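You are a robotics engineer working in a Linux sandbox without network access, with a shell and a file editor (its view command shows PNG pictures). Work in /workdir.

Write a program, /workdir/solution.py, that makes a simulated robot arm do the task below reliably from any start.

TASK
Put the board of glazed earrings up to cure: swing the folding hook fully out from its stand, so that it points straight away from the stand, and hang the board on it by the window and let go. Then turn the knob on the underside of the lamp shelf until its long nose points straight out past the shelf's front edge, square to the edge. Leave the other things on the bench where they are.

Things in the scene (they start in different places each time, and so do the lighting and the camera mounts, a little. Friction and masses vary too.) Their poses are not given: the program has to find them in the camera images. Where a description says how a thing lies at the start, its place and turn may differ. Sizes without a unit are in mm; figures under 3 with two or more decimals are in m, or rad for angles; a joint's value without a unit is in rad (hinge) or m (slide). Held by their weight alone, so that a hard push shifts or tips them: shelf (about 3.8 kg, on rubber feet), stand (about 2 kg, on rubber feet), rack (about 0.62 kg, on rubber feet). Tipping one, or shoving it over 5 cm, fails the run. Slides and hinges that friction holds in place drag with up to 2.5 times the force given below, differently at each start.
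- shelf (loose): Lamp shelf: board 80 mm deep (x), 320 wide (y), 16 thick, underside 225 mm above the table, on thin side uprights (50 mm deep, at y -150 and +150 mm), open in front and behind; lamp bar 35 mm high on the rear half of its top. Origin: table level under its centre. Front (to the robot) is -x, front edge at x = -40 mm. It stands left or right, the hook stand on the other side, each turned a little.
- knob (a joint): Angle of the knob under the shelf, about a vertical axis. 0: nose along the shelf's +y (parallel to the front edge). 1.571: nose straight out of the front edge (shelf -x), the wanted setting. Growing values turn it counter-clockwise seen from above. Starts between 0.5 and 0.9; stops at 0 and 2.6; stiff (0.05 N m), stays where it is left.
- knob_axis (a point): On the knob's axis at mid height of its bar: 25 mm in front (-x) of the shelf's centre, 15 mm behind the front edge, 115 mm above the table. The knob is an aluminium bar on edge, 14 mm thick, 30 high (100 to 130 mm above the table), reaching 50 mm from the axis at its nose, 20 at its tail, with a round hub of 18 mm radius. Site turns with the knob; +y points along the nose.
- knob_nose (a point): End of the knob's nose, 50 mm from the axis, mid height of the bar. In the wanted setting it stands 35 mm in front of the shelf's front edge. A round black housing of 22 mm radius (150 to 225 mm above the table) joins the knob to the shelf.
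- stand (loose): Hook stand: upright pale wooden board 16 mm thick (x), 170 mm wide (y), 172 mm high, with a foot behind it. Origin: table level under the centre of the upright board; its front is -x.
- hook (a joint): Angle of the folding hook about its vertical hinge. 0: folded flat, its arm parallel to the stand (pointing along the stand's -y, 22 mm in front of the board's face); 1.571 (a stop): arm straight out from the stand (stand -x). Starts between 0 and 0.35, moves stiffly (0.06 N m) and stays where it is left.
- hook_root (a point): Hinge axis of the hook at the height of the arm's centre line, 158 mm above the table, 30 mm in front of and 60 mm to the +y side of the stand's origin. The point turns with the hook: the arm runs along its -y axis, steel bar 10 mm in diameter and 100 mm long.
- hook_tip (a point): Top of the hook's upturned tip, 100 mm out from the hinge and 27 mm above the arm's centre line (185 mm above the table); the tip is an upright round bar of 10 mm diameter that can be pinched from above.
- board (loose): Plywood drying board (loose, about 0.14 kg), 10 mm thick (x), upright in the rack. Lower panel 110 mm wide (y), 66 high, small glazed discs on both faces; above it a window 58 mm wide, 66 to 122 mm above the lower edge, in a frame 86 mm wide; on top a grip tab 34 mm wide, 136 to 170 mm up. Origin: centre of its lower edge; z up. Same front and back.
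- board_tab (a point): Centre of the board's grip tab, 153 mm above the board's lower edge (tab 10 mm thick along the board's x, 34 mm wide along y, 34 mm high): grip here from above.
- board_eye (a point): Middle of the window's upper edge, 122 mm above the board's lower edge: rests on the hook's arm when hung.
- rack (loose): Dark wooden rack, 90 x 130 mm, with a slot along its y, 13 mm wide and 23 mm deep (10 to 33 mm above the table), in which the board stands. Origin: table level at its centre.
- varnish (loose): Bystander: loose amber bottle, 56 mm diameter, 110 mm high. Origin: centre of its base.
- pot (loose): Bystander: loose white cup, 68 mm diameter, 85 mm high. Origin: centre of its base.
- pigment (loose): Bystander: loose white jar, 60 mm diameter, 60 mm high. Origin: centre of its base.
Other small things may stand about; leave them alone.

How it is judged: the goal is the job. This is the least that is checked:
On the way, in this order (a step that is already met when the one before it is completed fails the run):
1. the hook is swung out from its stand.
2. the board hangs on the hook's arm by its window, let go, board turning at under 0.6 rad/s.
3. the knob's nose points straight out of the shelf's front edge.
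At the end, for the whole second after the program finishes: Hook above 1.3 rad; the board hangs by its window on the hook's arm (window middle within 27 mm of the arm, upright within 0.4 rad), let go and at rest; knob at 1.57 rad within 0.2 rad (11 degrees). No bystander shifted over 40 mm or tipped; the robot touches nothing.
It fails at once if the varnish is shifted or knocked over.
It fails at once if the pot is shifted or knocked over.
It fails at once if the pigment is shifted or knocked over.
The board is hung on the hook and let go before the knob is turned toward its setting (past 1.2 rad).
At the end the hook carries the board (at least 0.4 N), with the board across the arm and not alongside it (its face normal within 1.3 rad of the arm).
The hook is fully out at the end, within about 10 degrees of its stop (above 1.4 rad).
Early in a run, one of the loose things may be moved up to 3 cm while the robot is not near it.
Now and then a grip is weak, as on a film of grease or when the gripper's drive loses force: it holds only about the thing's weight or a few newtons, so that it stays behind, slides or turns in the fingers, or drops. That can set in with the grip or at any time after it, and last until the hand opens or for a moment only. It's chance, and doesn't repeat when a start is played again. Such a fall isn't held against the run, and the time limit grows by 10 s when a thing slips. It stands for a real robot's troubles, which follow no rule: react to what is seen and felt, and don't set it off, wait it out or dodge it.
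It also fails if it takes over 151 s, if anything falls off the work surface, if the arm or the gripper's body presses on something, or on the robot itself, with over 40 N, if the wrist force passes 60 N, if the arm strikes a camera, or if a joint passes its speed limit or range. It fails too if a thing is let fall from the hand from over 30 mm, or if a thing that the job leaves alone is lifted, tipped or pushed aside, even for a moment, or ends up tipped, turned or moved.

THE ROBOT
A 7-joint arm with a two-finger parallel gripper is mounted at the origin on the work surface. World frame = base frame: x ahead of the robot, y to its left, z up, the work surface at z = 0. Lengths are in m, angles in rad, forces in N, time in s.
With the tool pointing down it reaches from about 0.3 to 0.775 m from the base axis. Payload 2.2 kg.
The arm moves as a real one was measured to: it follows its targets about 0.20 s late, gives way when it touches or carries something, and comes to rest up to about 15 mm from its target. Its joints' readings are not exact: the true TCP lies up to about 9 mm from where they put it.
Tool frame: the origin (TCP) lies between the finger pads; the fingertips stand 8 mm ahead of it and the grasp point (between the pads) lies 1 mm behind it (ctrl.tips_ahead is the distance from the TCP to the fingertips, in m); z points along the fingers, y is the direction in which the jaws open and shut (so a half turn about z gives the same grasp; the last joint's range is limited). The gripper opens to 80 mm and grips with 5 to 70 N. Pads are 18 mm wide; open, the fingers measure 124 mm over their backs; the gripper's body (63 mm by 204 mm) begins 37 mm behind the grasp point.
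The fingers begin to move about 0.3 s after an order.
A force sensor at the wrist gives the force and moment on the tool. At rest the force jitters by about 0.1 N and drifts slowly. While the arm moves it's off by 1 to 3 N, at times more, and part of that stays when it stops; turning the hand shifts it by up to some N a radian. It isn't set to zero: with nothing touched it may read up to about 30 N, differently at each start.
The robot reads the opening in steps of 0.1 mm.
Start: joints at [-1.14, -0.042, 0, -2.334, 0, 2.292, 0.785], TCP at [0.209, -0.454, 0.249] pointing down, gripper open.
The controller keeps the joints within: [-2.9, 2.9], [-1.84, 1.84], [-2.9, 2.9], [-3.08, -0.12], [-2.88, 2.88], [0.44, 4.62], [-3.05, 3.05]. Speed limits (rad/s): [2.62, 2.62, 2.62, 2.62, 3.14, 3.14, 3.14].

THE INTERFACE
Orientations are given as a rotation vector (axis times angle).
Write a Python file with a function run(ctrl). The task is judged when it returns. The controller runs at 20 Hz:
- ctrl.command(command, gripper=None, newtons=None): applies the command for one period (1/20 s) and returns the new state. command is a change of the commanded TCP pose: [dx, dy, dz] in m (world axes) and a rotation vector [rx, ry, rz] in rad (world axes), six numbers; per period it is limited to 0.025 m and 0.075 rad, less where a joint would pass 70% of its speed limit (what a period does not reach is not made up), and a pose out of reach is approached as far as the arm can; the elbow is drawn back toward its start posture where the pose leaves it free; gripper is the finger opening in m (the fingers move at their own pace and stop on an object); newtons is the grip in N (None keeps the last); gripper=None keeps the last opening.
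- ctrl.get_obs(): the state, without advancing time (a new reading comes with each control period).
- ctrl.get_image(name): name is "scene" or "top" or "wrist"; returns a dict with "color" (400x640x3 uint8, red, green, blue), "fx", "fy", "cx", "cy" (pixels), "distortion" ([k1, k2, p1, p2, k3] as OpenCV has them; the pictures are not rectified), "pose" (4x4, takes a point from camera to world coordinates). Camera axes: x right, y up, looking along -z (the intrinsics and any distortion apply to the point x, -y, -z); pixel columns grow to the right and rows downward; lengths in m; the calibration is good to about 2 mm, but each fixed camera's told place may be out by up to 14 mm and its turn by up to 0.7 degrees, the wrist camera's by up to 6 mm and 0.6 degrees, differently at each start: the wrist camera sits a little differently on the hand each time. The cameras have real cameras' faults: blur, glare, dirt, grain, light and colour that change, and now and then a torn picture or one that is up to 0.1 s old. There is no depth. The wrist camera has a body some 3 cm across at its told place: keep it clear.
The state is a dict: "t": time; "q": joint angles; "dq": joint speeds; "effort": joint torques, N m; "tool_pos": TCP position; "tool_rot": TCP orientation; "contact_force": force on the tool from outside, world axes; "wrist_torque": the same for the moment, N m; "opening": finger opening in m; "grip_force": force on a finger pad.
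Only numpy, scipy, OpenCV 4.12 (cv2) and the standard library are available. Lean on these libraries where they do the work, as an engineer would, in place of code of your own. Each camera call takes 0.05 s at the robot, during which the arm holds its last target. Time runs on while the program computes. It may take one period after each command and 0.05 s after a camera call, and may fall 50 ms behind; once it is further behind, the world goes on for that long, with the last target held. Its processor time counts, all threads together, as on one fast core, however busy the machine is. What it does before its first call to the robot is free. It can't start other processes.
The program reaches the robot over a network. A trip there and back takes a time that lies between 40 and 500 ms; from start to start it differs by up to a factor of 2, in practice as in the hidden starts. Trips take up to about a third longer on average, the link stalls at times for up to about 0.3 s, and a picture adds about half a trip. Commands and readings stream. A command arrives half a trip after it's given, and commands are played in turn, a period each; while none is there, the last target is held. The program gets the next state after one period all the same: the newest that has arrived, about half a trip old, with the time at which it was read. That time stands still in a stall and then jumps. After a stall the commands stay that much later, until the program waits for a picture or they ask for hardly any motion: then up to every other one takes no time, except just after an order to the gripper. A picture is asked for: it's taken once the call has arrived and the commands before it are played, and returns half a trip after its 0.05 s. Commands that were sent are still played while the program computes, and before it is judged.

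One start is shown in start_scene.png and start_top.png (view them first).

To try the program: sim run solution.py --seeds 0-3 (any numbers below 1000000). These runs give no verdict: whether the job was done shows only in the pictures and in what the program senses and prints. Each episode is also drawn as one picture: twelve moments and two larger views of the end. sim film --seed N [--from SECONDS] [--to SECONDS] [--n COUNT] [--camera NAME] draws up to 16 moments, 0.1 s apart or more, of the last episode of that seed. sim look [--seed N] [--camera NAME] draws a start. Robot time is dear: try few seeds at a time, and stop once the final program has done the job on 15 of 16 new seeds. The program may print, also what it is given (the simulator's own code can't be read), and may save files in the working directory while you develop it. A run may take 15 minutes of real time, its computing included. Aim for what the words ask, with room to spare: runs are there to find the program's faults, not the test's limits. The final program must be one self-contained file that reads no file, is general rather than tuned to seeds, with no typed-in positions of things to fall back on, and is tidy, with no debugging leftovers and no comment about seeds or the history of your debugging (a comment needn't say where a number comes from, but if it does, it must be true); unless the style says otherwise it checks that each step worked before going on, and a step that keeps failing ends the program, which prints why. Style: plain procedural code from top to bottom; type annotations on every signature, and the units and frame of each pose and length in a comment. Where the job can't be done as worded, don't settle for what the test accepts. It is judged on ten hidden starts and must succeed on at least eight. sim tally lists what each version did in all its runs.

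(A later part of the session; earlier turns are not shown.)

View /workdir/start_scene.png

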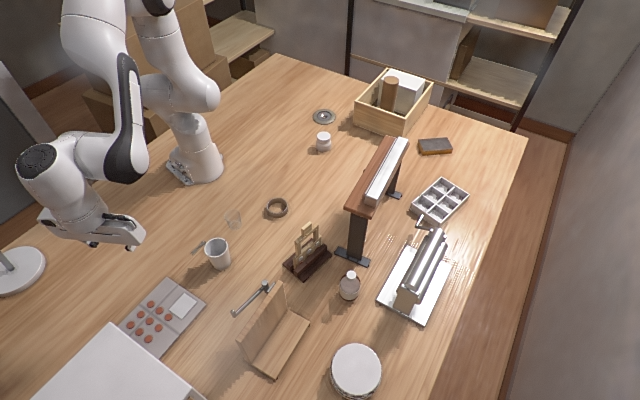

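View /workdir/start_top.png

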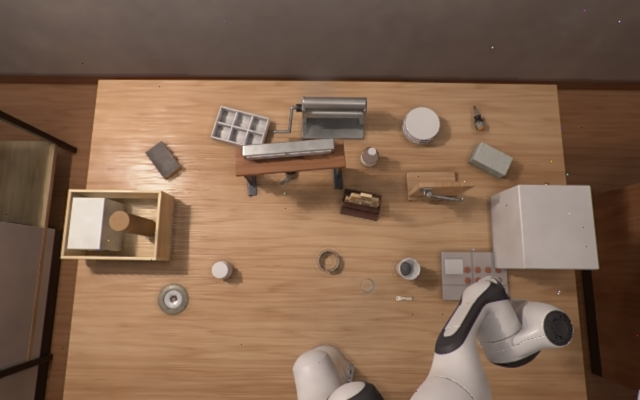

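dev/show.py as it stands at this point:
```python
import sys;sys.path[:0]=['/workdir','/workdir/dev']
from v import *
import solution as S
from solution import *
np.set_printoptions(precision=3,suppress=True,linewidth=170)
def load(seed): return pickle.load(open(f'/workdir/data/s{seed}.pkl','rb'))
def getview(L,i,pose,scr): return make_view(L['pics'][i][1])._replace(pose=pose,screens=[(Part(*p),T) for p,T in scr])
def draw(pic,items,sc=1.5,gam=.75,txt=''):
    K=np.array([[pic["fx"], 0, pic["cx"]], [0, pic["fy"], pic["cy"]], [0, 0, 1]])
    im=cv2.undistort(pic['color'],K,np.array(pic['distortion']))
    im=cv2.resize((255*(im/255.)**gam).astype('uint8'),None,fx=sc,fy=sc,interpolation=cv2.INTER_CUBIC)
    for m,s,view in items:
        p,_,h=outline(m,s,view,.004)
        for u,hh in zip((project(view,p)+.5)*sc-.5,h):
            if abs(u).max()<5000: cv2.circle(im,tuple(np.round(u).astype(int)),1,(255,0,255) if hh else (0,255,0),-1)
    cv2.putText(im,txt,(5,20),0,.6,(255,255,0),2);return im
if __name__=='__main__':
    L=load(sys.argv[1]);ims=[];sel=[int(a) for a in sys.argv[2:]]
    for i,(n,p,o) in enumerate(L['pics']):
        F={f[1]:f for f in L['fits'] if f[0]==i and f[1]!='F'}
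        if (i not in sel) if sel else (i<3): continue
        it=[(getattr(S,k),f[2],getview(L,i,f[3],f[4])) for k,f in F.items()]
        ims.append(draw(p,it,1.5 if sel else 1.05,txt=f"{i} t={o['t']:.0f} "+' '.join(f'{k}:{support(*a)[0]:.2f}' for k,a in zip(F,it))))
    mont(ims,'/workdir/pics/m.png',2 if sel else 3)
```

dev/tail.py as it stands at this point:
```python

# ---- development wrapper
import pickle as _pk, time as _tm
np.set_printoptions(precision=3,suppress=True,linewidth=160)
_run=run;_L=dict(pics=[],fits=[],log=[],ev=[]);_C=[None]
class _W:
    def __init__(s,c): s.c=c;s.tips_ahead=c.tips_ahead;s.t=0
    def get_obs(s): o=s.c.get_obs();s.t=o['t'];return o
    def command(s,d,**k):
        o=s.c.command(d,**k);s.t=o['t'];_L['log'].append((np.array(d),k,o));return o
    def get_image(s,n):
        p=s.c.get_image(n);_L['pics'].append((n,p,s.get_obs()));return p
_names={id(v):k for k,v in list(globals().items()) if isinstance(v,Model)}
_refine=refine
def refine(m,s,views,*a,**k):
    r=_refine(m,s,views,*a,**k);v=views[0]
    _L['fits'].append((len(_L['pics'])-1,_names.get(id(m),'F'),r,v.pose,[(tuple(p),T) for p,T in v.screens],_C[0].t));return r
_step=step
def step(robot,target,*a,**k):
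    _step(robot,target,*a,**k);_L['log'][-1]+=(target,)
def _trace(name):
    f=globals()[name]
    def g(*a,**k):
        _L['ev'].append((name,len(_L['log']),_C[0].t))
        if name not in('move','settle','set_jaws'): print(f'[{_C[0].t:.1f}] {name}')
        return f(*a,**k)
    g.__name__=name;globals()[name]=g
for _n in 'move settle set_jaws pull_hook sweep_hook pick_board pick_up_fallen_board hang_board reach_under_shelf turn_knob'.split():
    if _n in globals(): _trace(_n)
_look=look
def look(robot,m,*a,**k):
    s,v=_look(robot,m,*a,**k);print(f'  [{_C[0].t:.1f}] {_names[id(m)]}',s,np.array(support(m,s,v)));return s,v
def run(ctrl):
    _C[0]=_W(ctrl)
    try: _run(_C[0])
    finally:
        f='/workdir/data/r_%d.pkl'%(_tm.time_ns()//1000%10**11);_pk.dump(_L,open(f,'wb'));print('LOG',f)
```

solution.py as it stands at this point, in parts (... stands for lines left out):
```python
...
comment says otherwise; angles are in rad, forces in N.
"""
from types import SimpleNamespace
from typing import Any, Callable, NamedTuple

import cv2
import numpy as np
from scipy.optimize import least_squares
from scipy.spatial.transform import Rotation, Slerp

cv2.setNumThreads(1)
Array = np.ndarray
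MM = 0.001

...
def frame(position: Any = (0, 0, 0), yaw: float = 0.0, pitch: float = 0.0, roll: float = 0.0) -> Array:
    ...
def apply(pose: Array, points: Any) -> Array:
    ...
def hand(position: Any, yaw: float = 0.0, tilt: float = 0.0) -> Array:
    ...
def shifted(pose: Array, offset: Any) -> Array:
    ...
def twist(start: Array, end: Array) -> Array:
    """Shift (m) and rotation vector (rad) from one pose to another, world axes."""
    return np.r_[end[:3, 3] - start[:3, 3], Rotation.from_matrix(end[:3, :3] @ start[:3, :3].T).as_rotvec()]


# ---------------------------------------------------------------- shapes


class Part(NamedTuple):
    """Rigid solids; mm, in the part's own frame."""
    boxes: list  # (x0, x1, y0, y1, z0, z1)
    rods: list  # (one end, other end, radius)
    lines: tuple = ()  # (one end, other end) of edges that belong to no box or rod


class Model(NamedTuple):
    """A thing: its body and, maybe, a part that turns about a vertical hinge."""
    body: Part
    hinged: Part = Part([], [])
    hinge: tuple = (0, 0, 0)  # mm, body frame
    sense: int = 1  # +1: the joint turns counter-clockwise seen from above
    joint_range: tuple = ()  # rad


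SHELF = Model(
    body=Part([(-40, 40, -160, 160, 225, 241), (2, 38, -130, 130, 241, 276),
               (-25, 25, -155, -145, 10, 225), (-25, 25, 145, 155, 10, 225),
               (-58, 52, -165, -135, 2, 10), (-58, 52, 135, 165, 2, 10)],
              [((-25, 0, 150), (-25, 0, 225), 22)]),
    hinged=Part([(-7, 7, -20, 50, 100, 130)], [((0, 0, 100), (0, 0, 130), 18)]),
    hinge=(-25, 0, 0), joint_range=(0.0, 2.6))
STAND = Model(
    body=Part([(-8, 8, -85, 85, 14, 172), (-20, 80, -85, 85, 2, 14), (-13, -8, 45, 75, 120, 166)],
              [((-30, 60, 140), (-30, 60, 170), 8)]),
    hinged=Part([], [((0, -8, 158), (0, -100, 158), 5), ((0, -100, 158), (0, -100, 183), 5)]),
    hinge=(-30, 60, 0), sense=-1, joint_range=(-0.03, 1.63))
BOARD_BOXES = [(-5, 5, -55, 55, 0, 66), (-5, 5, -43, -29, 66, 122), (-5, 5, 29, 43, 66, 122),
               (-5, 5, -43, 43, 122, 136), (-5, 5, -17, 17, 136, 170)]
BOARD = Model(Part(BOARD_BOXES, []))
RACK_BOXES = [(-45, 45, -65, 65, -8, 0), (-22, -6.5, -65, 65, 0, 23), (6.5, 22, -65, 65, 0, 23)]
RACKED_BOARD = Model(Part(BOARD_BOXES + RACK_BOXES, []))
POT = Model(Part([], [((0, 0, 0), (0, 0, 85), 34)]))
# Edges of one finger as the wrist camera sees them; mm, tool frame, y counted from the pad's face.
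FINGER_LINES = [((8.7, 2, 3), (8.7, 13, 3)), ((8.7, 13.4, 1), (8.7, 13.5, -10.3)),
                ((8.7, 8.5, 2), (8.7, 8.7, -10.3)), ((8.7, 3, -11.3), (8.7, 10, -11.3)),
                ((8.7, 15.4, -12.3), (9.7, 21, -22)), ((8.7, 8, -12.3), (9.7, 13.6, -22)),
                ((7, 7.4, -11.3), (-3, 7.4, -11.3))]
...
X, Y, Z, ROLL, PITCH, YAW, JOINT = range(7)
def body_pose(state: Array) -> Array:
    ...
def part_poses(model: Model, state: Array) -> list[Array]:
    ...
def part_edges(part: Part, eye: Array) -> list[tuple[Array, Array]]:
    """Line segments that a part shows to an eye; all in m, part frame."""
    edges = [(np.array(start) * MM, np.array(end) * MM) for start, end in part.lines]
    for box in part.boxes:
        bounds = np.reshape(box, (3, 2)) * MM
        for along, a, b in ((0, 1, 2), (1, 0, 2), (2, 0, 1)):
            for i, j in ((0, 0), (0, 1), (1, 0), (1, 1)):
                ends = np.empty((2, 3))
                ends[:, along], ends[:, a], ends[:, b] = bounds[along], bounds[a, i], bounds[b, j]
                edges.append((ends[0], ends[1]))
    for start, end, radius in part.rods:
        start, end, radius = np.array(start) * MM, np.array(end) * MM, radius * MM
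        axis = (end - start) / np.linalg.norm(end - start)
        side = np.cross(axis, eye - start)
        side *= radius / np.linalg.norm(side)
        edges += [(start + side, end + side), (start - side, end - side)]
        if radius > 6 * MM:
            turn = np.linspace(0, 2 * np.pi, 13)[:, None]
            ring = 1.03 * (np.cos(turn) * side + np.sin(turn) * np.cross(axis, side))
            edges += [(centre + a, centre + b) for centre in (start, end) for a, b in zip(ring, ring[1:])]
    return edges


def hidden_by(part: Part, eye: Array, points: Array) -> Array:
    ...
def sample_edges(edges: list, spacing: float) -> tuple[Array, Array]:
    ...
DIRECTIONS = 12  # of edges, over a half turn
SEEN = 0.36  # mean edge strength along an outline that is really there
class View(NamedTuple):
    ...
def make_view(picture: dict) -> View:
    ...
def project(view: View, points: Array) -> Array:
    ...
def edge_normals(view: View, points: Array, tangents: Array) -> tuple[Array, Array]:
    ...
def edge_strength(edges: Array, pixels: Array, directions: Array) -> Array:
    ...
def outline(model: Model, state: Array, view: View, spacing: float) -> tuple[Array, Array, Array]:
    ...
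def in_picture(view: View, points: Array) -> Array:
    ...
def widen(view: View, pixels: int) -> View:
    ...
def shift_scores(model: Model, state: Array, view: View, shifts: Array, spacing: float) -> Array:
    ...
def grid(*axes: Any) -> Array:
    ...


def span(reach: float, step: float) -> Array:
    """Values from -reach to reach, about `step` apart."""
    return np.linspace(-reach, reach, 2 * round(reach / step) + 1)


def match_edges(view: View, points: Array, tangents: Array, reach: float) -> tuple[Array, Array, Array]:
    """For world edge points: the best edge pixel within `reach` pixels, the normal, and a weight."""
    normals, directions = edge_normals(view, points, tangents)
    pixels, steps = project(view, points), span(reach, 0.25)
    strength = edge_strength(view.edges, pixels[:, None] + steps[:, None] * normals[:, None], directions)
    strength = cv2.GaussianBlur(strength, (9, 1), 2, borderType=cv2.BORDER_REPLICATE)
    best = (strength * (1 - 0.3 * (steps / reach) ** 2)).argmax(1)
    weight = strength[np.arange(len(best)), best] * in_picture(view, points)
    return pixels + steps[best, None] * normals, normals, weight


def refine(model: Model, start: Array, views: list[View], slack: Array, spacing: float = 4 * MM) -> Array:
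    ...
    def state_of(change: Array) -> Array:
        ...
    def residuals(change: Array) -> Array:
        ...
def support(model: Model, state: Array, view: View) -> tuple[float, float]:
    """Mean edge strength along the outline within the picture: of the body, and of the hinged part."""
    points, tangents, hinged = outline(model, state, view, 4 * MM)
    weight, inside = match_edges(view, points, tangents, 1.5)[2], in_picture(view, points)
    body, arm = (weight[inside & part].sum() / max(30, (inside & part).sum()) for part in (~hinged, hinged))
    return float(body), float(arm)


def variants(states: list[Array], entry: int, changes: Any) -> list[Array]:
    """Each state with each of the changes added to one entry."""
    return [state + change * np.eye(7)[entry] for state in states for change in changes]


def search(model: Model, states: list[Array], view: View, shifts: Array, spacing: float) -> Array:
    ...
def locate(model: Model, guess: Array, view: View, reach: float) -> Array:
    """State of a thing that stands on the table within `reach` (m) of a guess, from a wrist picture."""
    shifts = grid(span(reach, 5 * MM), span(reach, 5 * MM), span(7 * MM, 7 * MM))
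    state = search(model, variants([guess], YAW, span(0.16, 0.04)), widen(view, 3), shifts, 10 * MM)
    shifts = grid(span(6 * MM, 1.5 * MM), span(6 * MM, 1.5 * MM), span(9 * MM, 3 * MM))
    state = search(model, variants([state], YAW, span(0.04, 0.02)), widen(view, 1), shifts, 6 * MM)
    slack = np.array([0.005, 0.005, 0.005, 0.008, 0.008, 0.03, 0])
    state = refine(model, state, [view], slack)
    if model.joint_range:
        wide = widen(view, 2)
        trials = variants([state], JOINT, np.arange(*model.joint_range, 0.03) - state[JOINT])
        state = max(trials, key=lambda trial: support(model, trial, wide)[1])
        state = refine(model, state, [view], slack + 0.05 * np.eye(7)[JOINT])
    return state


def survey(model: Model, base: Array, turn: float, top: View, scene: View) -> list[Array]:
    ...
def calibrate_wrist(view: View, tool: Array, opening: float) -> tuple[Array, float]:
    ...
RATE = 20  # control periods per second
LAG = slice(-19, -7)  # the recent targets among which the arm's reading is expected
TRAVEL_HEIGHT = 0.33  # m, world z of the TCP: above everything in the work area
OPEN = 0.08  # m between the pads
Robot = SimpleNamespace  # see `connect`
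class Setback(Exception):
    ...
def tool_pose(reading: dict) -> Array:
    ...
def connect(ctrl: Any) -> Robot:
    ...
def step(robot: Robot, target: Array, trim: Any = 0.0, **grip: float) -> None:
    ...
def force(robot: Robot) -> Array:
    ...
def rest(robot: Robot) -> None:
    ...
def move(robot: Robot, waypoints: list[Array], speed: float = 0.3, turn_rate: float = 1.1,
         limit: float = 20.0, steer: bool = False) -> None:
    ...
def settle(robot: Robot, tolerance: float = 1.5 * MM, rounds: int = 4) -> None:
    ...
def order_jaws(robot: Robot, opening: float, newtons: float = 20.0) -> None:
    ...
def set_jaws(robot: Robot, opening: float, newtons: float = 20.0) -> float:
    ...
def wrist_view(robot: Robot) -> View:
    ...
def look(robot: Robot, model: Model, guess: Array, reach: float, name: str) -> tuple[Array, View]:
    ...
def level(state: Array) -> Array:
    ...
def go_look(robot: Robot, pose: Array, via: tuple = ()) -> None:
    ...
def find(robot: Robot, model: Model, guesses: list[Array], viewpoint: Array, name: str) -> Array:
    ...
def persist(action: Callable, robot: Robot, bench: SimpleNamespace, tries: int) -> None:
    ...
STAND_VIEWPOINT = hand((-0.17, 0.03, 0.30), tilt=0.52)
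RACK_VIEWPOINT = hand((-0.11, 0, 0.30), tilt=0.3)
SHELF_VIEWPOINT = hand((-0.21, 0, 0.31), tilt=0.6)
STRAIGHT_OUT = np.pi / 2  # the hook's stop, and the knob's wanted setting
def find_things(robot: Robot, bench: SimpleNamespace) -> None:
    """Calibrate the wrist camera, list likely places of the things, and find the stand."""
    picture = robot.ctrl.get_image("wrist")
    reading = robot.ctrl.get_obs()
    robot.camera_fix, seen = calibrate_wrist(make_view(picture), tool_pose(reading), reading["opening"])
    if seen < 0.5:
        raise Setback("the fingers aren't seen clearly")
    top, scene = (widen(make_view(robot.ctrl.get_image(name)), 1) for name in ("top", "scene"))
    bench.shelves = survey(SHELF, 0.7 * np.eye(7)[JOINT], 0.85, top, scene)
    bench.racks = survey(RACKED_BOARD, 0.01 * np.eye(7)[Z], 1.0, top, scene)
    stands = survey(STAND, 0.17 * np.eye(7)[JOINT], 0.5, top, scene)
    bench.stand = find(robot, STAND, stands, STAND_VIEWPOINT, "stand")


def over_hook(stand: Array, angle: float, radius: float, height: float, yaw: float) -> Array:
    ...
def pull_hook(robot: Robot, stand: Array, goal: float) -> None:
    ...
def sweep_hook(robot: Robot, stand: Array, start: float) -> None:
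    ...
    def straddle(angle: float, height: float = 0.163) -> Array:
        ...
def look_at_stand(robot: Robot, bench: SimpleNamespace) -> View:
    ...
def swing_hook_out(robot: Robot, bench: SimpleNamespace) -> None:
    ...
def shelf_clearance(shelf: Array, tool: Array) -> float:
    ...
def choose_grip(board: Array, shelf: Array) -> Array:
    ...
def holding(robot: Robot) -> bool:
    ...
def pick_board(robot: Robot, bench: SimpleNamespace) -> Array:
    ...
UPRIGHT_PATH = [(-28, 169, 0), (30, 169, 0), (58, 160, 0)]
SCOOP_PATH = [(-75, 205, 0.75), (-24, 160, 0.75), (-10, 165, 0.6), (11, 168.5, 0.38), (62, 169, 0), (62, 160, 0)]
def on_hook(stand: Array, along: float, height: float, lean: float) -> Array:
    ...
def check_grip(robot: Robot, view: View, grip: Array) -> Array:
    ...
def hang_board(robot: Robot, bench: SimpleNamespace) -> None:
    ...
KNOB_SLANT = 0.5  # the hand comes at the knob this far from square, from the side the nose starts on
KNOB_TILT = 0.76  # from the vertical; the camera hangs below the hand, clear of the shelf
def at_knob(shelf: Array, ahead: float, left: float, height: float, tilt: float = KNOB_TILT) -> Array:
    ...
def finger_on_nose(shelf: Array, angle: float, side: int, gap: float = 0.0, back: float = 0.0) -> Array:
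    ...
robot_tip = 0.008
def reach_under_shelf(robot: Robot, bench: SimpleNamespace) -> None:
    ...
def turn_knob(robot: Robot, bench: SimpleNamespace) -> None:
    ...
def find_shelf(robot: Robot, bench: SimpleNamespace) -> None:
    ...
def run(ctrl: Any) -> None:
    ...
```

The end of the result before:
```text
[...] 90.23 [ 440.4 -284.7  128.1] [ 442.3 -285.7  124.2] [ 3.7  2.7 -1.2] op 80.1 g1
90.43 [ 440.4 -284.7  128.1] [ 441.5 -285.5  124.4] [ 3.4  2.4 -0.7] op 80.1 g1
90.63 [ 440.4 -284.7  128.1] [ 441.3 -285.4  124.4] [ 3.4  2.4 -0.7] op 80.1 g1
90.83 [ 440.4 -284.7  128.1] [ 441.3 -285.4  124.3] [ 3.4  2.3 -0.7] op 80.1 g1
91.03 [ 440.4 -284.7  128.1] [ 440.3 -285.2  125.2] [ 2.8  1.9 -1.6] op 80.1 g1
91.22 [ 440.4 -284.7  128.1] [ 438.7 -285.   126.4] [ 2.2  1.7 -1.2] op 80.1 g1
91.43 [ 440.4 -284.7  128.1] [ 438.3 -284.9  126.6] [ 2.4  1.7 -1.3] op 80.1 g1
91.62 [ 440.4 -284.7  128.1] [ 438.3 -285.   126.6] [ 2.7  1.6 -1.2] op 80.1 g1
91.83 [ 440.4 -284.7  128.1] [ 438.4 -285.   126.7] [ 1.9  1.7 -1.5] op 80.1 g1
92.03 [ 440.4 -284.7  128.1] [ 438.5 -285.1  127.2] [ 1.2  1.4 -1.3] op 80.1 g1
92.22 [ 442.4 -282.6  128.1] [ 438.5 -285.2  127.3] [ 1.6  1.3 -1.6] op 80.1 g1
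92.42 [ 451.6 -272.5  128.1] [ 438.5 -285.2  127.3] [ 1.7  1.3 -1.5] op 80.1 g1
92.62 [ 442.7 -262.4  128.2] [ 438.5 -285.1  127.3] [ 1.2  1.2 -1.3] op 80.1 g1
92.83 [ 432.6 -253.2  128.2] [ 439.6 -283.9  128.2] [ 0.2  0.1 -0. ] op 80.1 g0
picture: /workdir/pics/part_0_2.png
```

```bash
cd /workdir; python3 - <<'E'
import sys;sys.path.insert(0,'dev')
from show import *
L=load(2);ims=[]
for i,(x,y) in((3,(220,10)),(4,(240,40)),(8,(380,110)),(9,(220,50))):
    f=[f for f in L['fits'] if f[0]==i and f[1]=='STAND'][-1]
    im=draw(L['pics'][i][1],[(STAND,f[2],getview(L,i,f[3],f[4]))],4);ims.append(im[y*4:y*4+700,x*4:x*4+1040])
mont(ims,'pics/m.png',2)
E
```

View /workdir/pics/m.png

View /workdir/pics/part_0_2.png

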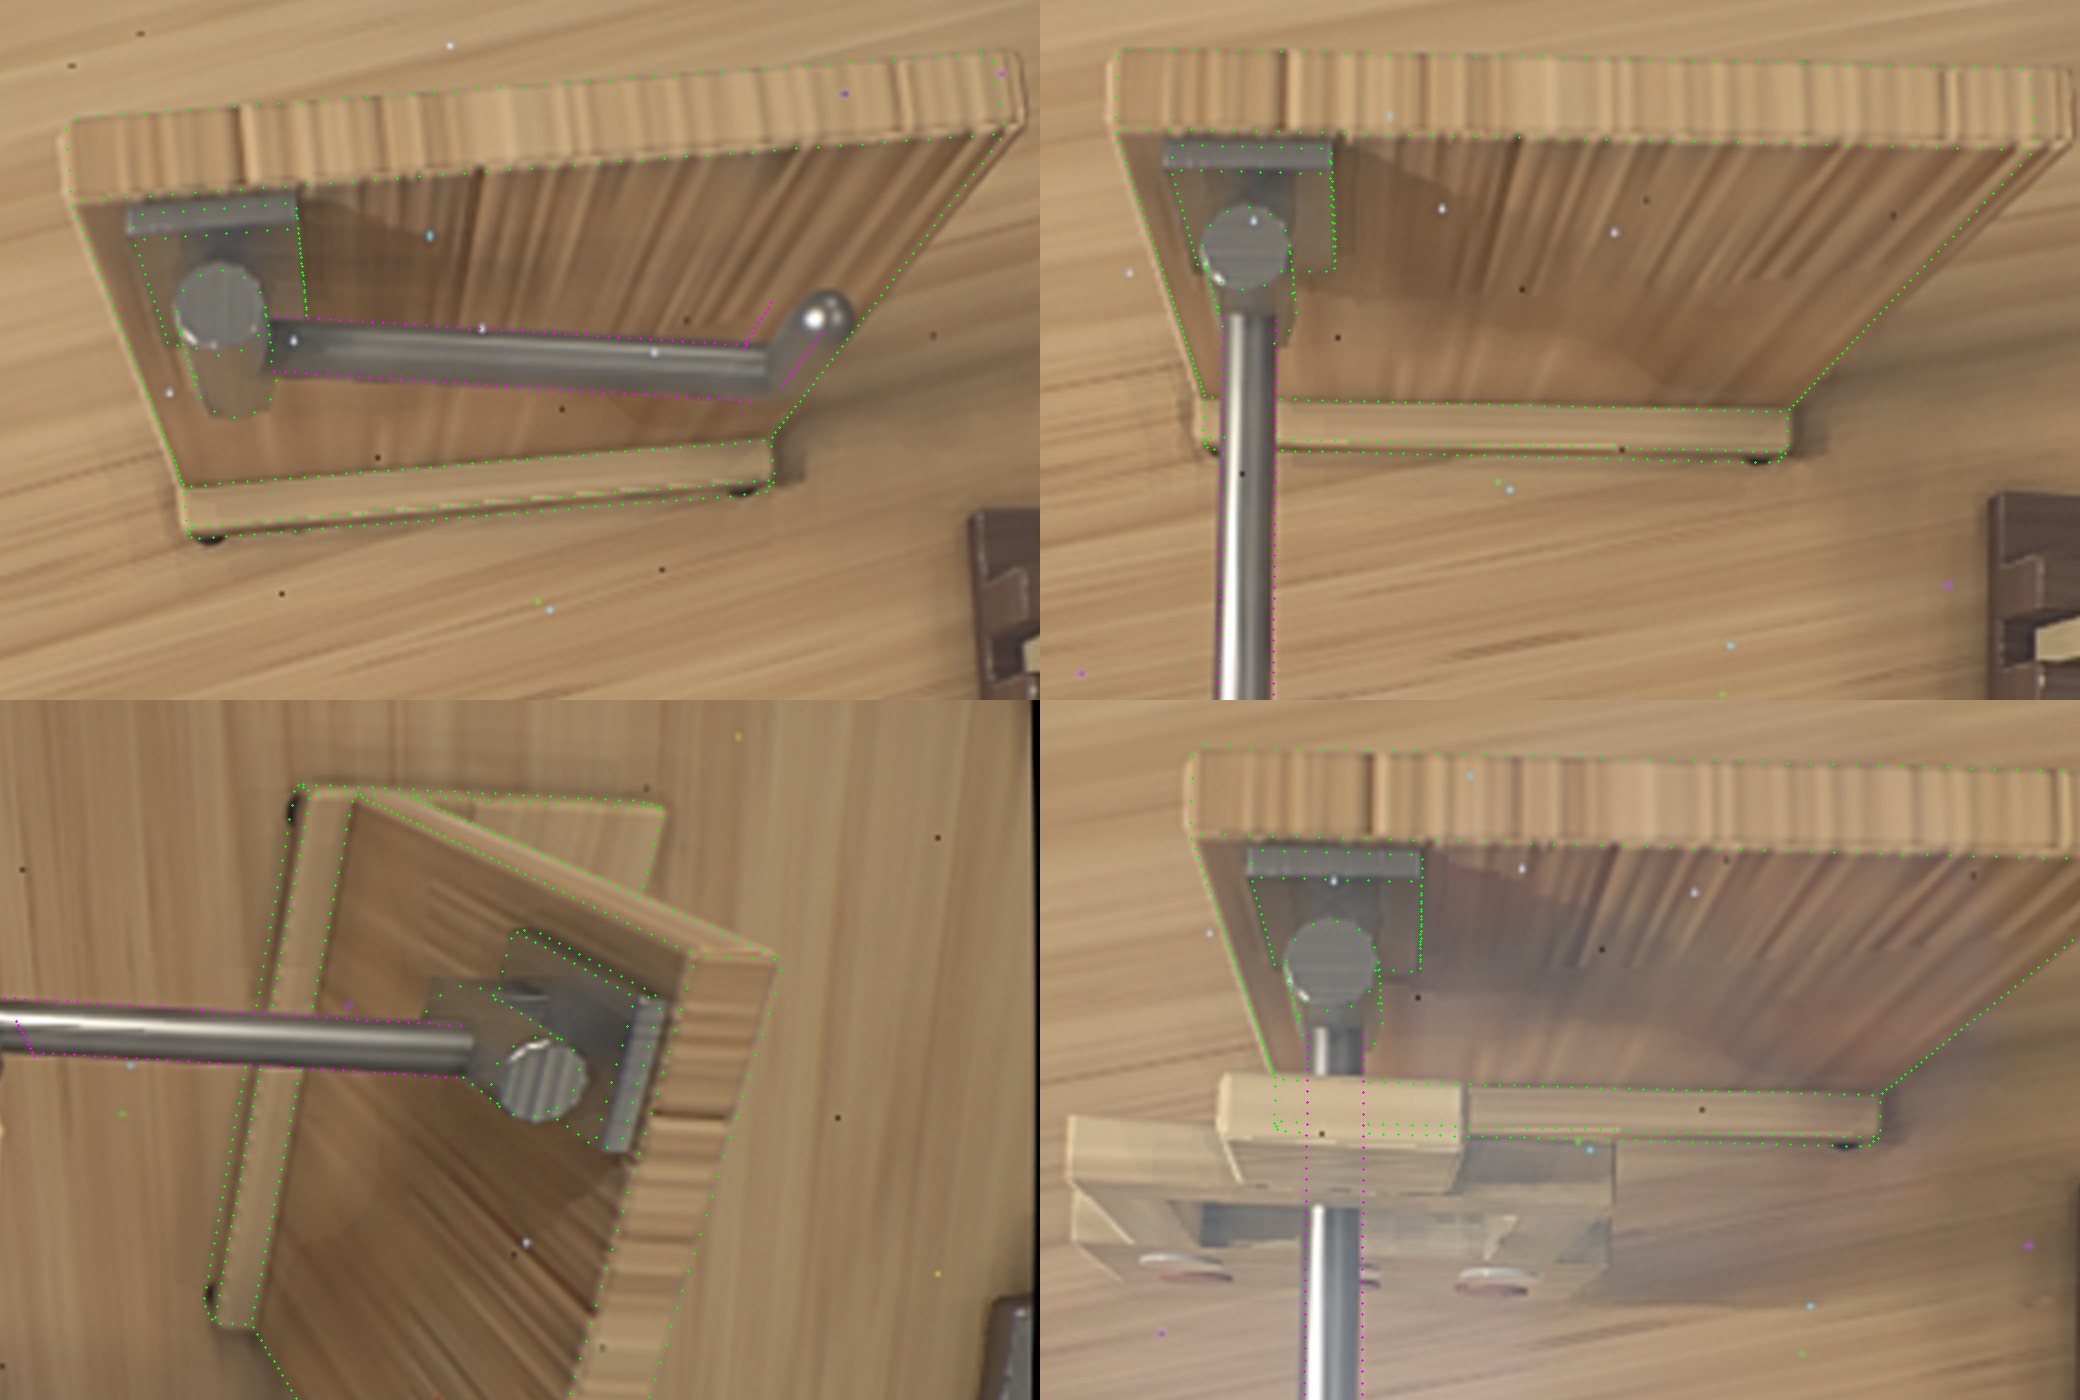

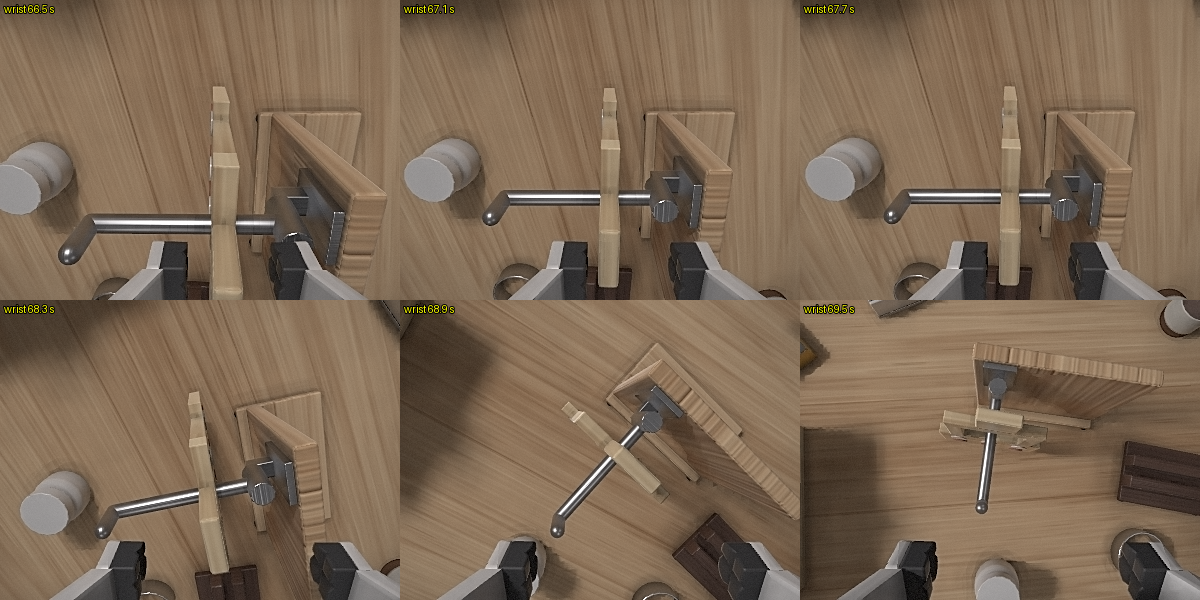

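```bash
cd /workdir; python3 - <<'E'
import re
s=open('solution.py').read()
a=s.index('def match_edges');b=s.index('def variants')
s=s[:a]+'''def profiles(view: View, points: Array, tangents: Array, steps: Array) -> Array:
    """Edge strength across the edges through world points, at offsets `steps` (pixels) along their normals."""
    normals, directions = edge_normals(view, points, tangents)
    return edge_strength(view.edges, project(view, points)[:, None] + steps[:, None] * normals[:, None], directions)


def improve(model: Model, state: Array, start: Array, view: View, slack: Array, reach: float, spacing: float) -> Array:
    """Best state whose outline lies within some `reach` pixels of the present one; straying from `start` costs."""
    points, tangents, hinged = outline(model, state, view, spacing)
    inside = in_picture(view, points)
    if inside.sum() < 20:
        return state
    points, tangents, hinged = points[inside], tangents[inside], hinged[inside]
    normals, pixels = edge_normals(view, points, tangents)[0], project(view, points)
    slopes = []  # pixels along each normal for a change of each entry by its slack
    for change in np.diag(slack) / 100:
        body, arm = (new @ np.linalg.inv(old)
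                     for new, old in zip(part_poses(model, state + change), part_poses(model, state)))
        moved = np.where(hinged[:, None], apply(arm, points), apply(body, points))
        slopes.append(100 * ((project(view, moved) - pixels) * normals).sum(1))
    slopes = np.transpose(slopes)
    sizes, axes = np.linalg.eigh(slopes.T @ slopes / (len(points) * reach ** 2) + np.eye(7) / 2.5 ** 2)
    axes = axes / np.sqrt(sizes)
    steps = span(5 * reach, 0.25)
    table = cv2.GaussianBlur(profiles(view, points, tangents, steps), (0, 0), 1 + reach / 2, sigmaY=0.01)
    strayed = ((state - start) / np.maximum(slack, 1e-9))[:, None]

    def cost(trials: Array) -> Array:
        columns = np.clip(4 * (slopes @ axes @ trials - steps[0]) + 0.5, 0, len(steps) - 1).astype(int)
        return 0.003 * ((strayed + axes @ trials) ** 2).sum(0) - np.take_along_axis(table, columns, 1).mean(0)

    best = differential_evolution(cost, [(-1, 1)] * 7, "rand1bin", maxiter=45, popsize=15, tol=0, mutation=(0.3, 0.6),
                                  recombination=0.9, x0=np.zeros(7), rng=0, polish=False, updating="deferred",
                                  vectorized=True)
    return state + slack * (axes @ best.x)


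def refine(model: Model, start: Array, view: View, slack: Any, spacing: float = 4 * MM) -> Array:
    """Fit a thing's state to the picture's edges; `slack` is how far each entry may plausibly be off."""
    state = start
    for reach in (4.0, 1.0):
        state = improve(model, state, start, view, np.array(slack), reach, spacing)
    return state


def support(model: Model, state: Array, view: View) -> tuple[float, float]:
    """Mean edge strength along the outline within the picture: of the body, and of the hinged part."""
    points, tangents, hinged = outline(model, state, view, 4 * MM)
    strength, inside = profiles(view, points, tangents, span(1, 0.5)).max(1), in_picture(view, points)
    body, arm = (strength[inside & part].sum() / max(30, (inside & part).sum()) for part in (~hinged, hinged))
    return float(body), float(arm)


'''+s[b:]
s=s.replace('import least_squares','import differential_evolution').replace('[view]','view').replace('[local]','local')
s=s.replace('''        if radius > 6 * MM:
            turn''','''        if radius < 6 * MM:  # a thin bar, with a round end
            beyond = np.cross(eye - end, side)
            turn = np.linspace(0, np.pi, 7)[:, None]
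            cap = end + np.cos(turn) * side + np.sin(turn) * beyond * radius / np.linalg.norm(beyond)
            edges += list(zip(cap, cap[1:]))
        else:
            turn''').replace("(0, -100, 183)","(0, -100, 180)")
s=s.replace("slack = np.array([0.005, 0.005, 0.005, 0.008, 0.008, 0.03, 0])\n    state = refine(model, state, view, slack)\n","")
s=s.replace("""        if model.joint_range:""","""    if model.joint_range:""")
s=s.replace("""        state = refine(model, state, view, slack + 0.05 * np.eye(7)[JOINT])
    return state""","""    return refine(model, state, view, [0.008, 0.008, 0.008, 0.015, 0.015, 0.04, 0.1])""")
open('solution.py','w').write(s)
t=open('dev/tail.py').read().replace("v=views[0]","v=views");open('dev/tail.py','w').write(t)
E
sed -n '/^def locate/,/^def survey/p' solution.py
cat > dev/dims.py <<'E'
import sys;sys.path.insert(0,'dev')
from show import *;import time
def views(name,seeds):
    out=[]
    for sd in seeds:
        L=load(sd);F={f[0]:f for f in L['fits'] if f[1]==name}
        out+=[(getview(L,i,f[3],f[4]),f[2],L['pics'][i][1]) for i,f in F.items()]
    return out
def sc(m,s,v,sp=.003):
    p,t,h=outline(m,s,v,sp);k=in_picture(v,p);return (profiles(v,p,t,span(.5,.5)).mean(1)[k]-.25).sum()
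def fit(name,mk,g,seeds,rounds=3,r=3):
    V=views(name,seeds);m=mk(g);St=[]
    for v,s,_ in V:
        t=time.process_time();s0=s.copy();s0[2]=.01*(name=='RACKED_BOARD');s0[3:5]=0;St.append(locate(m,s0,v,.03));print(St[-1],np.array(support(m,St[-1],v)),round(time.process_time()-t,2))
    for it in range(rounds):
        for k in g:
            c=g[k]+np.arange(-r,r+.1,.5);v=[sum(sc(mk({**g,k:x}),s,v[0]) for s,v in zip(St,V)) for x in c]
            g[k]=float(c[np.convolve(np.pad(v,1,'edge'),[.25,.5,.25],'valid').argmax()])
        m=mk(g);St=[refine(m,s,v[0],[.008,.008,.008,.015,.015,.04,.1]) for s,v in zip(St,V)];print(g)
    for s,v in zip(St,V):print(s,np.array(support(m,s,v[0])))
    return m,St,V
def stand(g):
    return STAND._replace(body=Part([(-8,8,-85,85,g['f1'],172),(g['fx0'],g['fx1'],-85,85,g['f0'],g['f1']),(g['px'],-8,60-g['pw'],60+g['pw'],g['p0'],g['p1'])],[((-30,60,g['b0']),(-30,60,g['b1']),g['br'])]))
if __name__=='__main__':
    m,St,V=fit('STAND',stand,dict(f1=14,fx0=-20,fx1=80,f0=2,px=-13,pw=15,p0=120,p1=166,b0=140,b1=174,br=8.5),[2])
    mont([draw(v[2],[(m,s,v[0])],4)[y*4:y*4+700,x*4:x*4+1040] for s,v,(x,y) in zip(St,V,((220,10),(240,40),(380,110),(220,50)))],'pics/m.png')
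E
python3 dev/dims.py
```

View /workdir/pics/m.png

```text
def locate(model: Model, guess: Array, view: View, reach: float) -> Array:
    """State of a thing that stands on the table within `reach` (m) of a guess, from a wrist picture."""
    shifts = grid(span(reach, 5 * MM), span(reach, 5 * MM), span(7 * MM, 7 * MM))
    state = search(model, variants([guess], YAW, span(0.16, 0.04)), widen(view, 3), shifts, 10 * MM)
    shifts = grid(span(6 * MM, 1.5 * MM), span(6 * MM, 1.5 * MM), span(9 * MM, 3 * MM))
    state = search(model, variants([state], YAW, span(0.04, 0.02)), widen(view, 1), shifts, 6 * MM)
    if model.joint_range:
        wide = widen(view, 2)
        trials = variants([state], JOINT, np.arange(*model.joint_range, 0.03) - state[JOINT])
        state = max(trials, key=lambda trial: support(model, trial, wide)[1])
    return refine(model, state, view, [0.008, 0.008, 0.008, 0.015, 0.015, 0.04, 0.1])


def survey(model: Model, base: Array, turn: float, top: View, scene: View) -> list[Array]:
Traceback (most recent call last):
TypeError: improve.<locals>.cost() takes 1 positional argument but 9 were given

The above exception was the direct cause of the following exception:

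Traceback (most recent call last):
TypeError: The map-like callable must be of the form f(func, iterable)

The above exception was the direct cause of the following exception:

Traceback (most recent call last):
  File "/workdir/dev/dims.py", line 25, in <module>
    m,St,V=fit('STAND',stand,dict(f1=14,fx0=-20,fx1=80,f0=2,px=-13,pw=15,p0=120,p1=166,b0=140,b1=174,br=8.5),[2])
           ~~~^^^^^^^^^^^^^^^^^^^^^^^^^^^^^^^^^^^^^^^^^^^^^^^^^^^^^^^^^^^^^^^^^^^^^^^^^^^^^^^^^^^^^^^^^^^^^^^^^^^
  File "/workdir/dev/dims.py", line 14, in fit
    t=time.process_time();s0=s.copy();s0[2]=.01*(name=='RACKED_BOARD');s0[3:5]=0;St.append(locate(m,s0,v,.03));print(St[-1],np.array(support(m,St[-1],v)),round(time.process_time()-t,2))
                                                                                           ~~~~~~^^^^^^^^^^^^
  File "/workdir/solution.py", line 356, in locate
    return refine(model, state, view, [0.008, 0.008, 0.008, 0.015, 0.015, 0.04, 0.1])
  File "/workdir/solution.py", line 322, in refine
    state = improve(model, state, start, view, np.array(slack), reach, spacing)
  File "/workdir/solution.py", line 312, in improve
    best = differential_evolution(cost, [(-1, 1)] * 7, "rand1bin", maxiter=45, popsize=15, tol=0, mutation=(0.3, 0.6),
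RuntimeError: The map-like callable must be of the form f(func, iterable), returning a sequence of numbers the same length as 'iterable'
```

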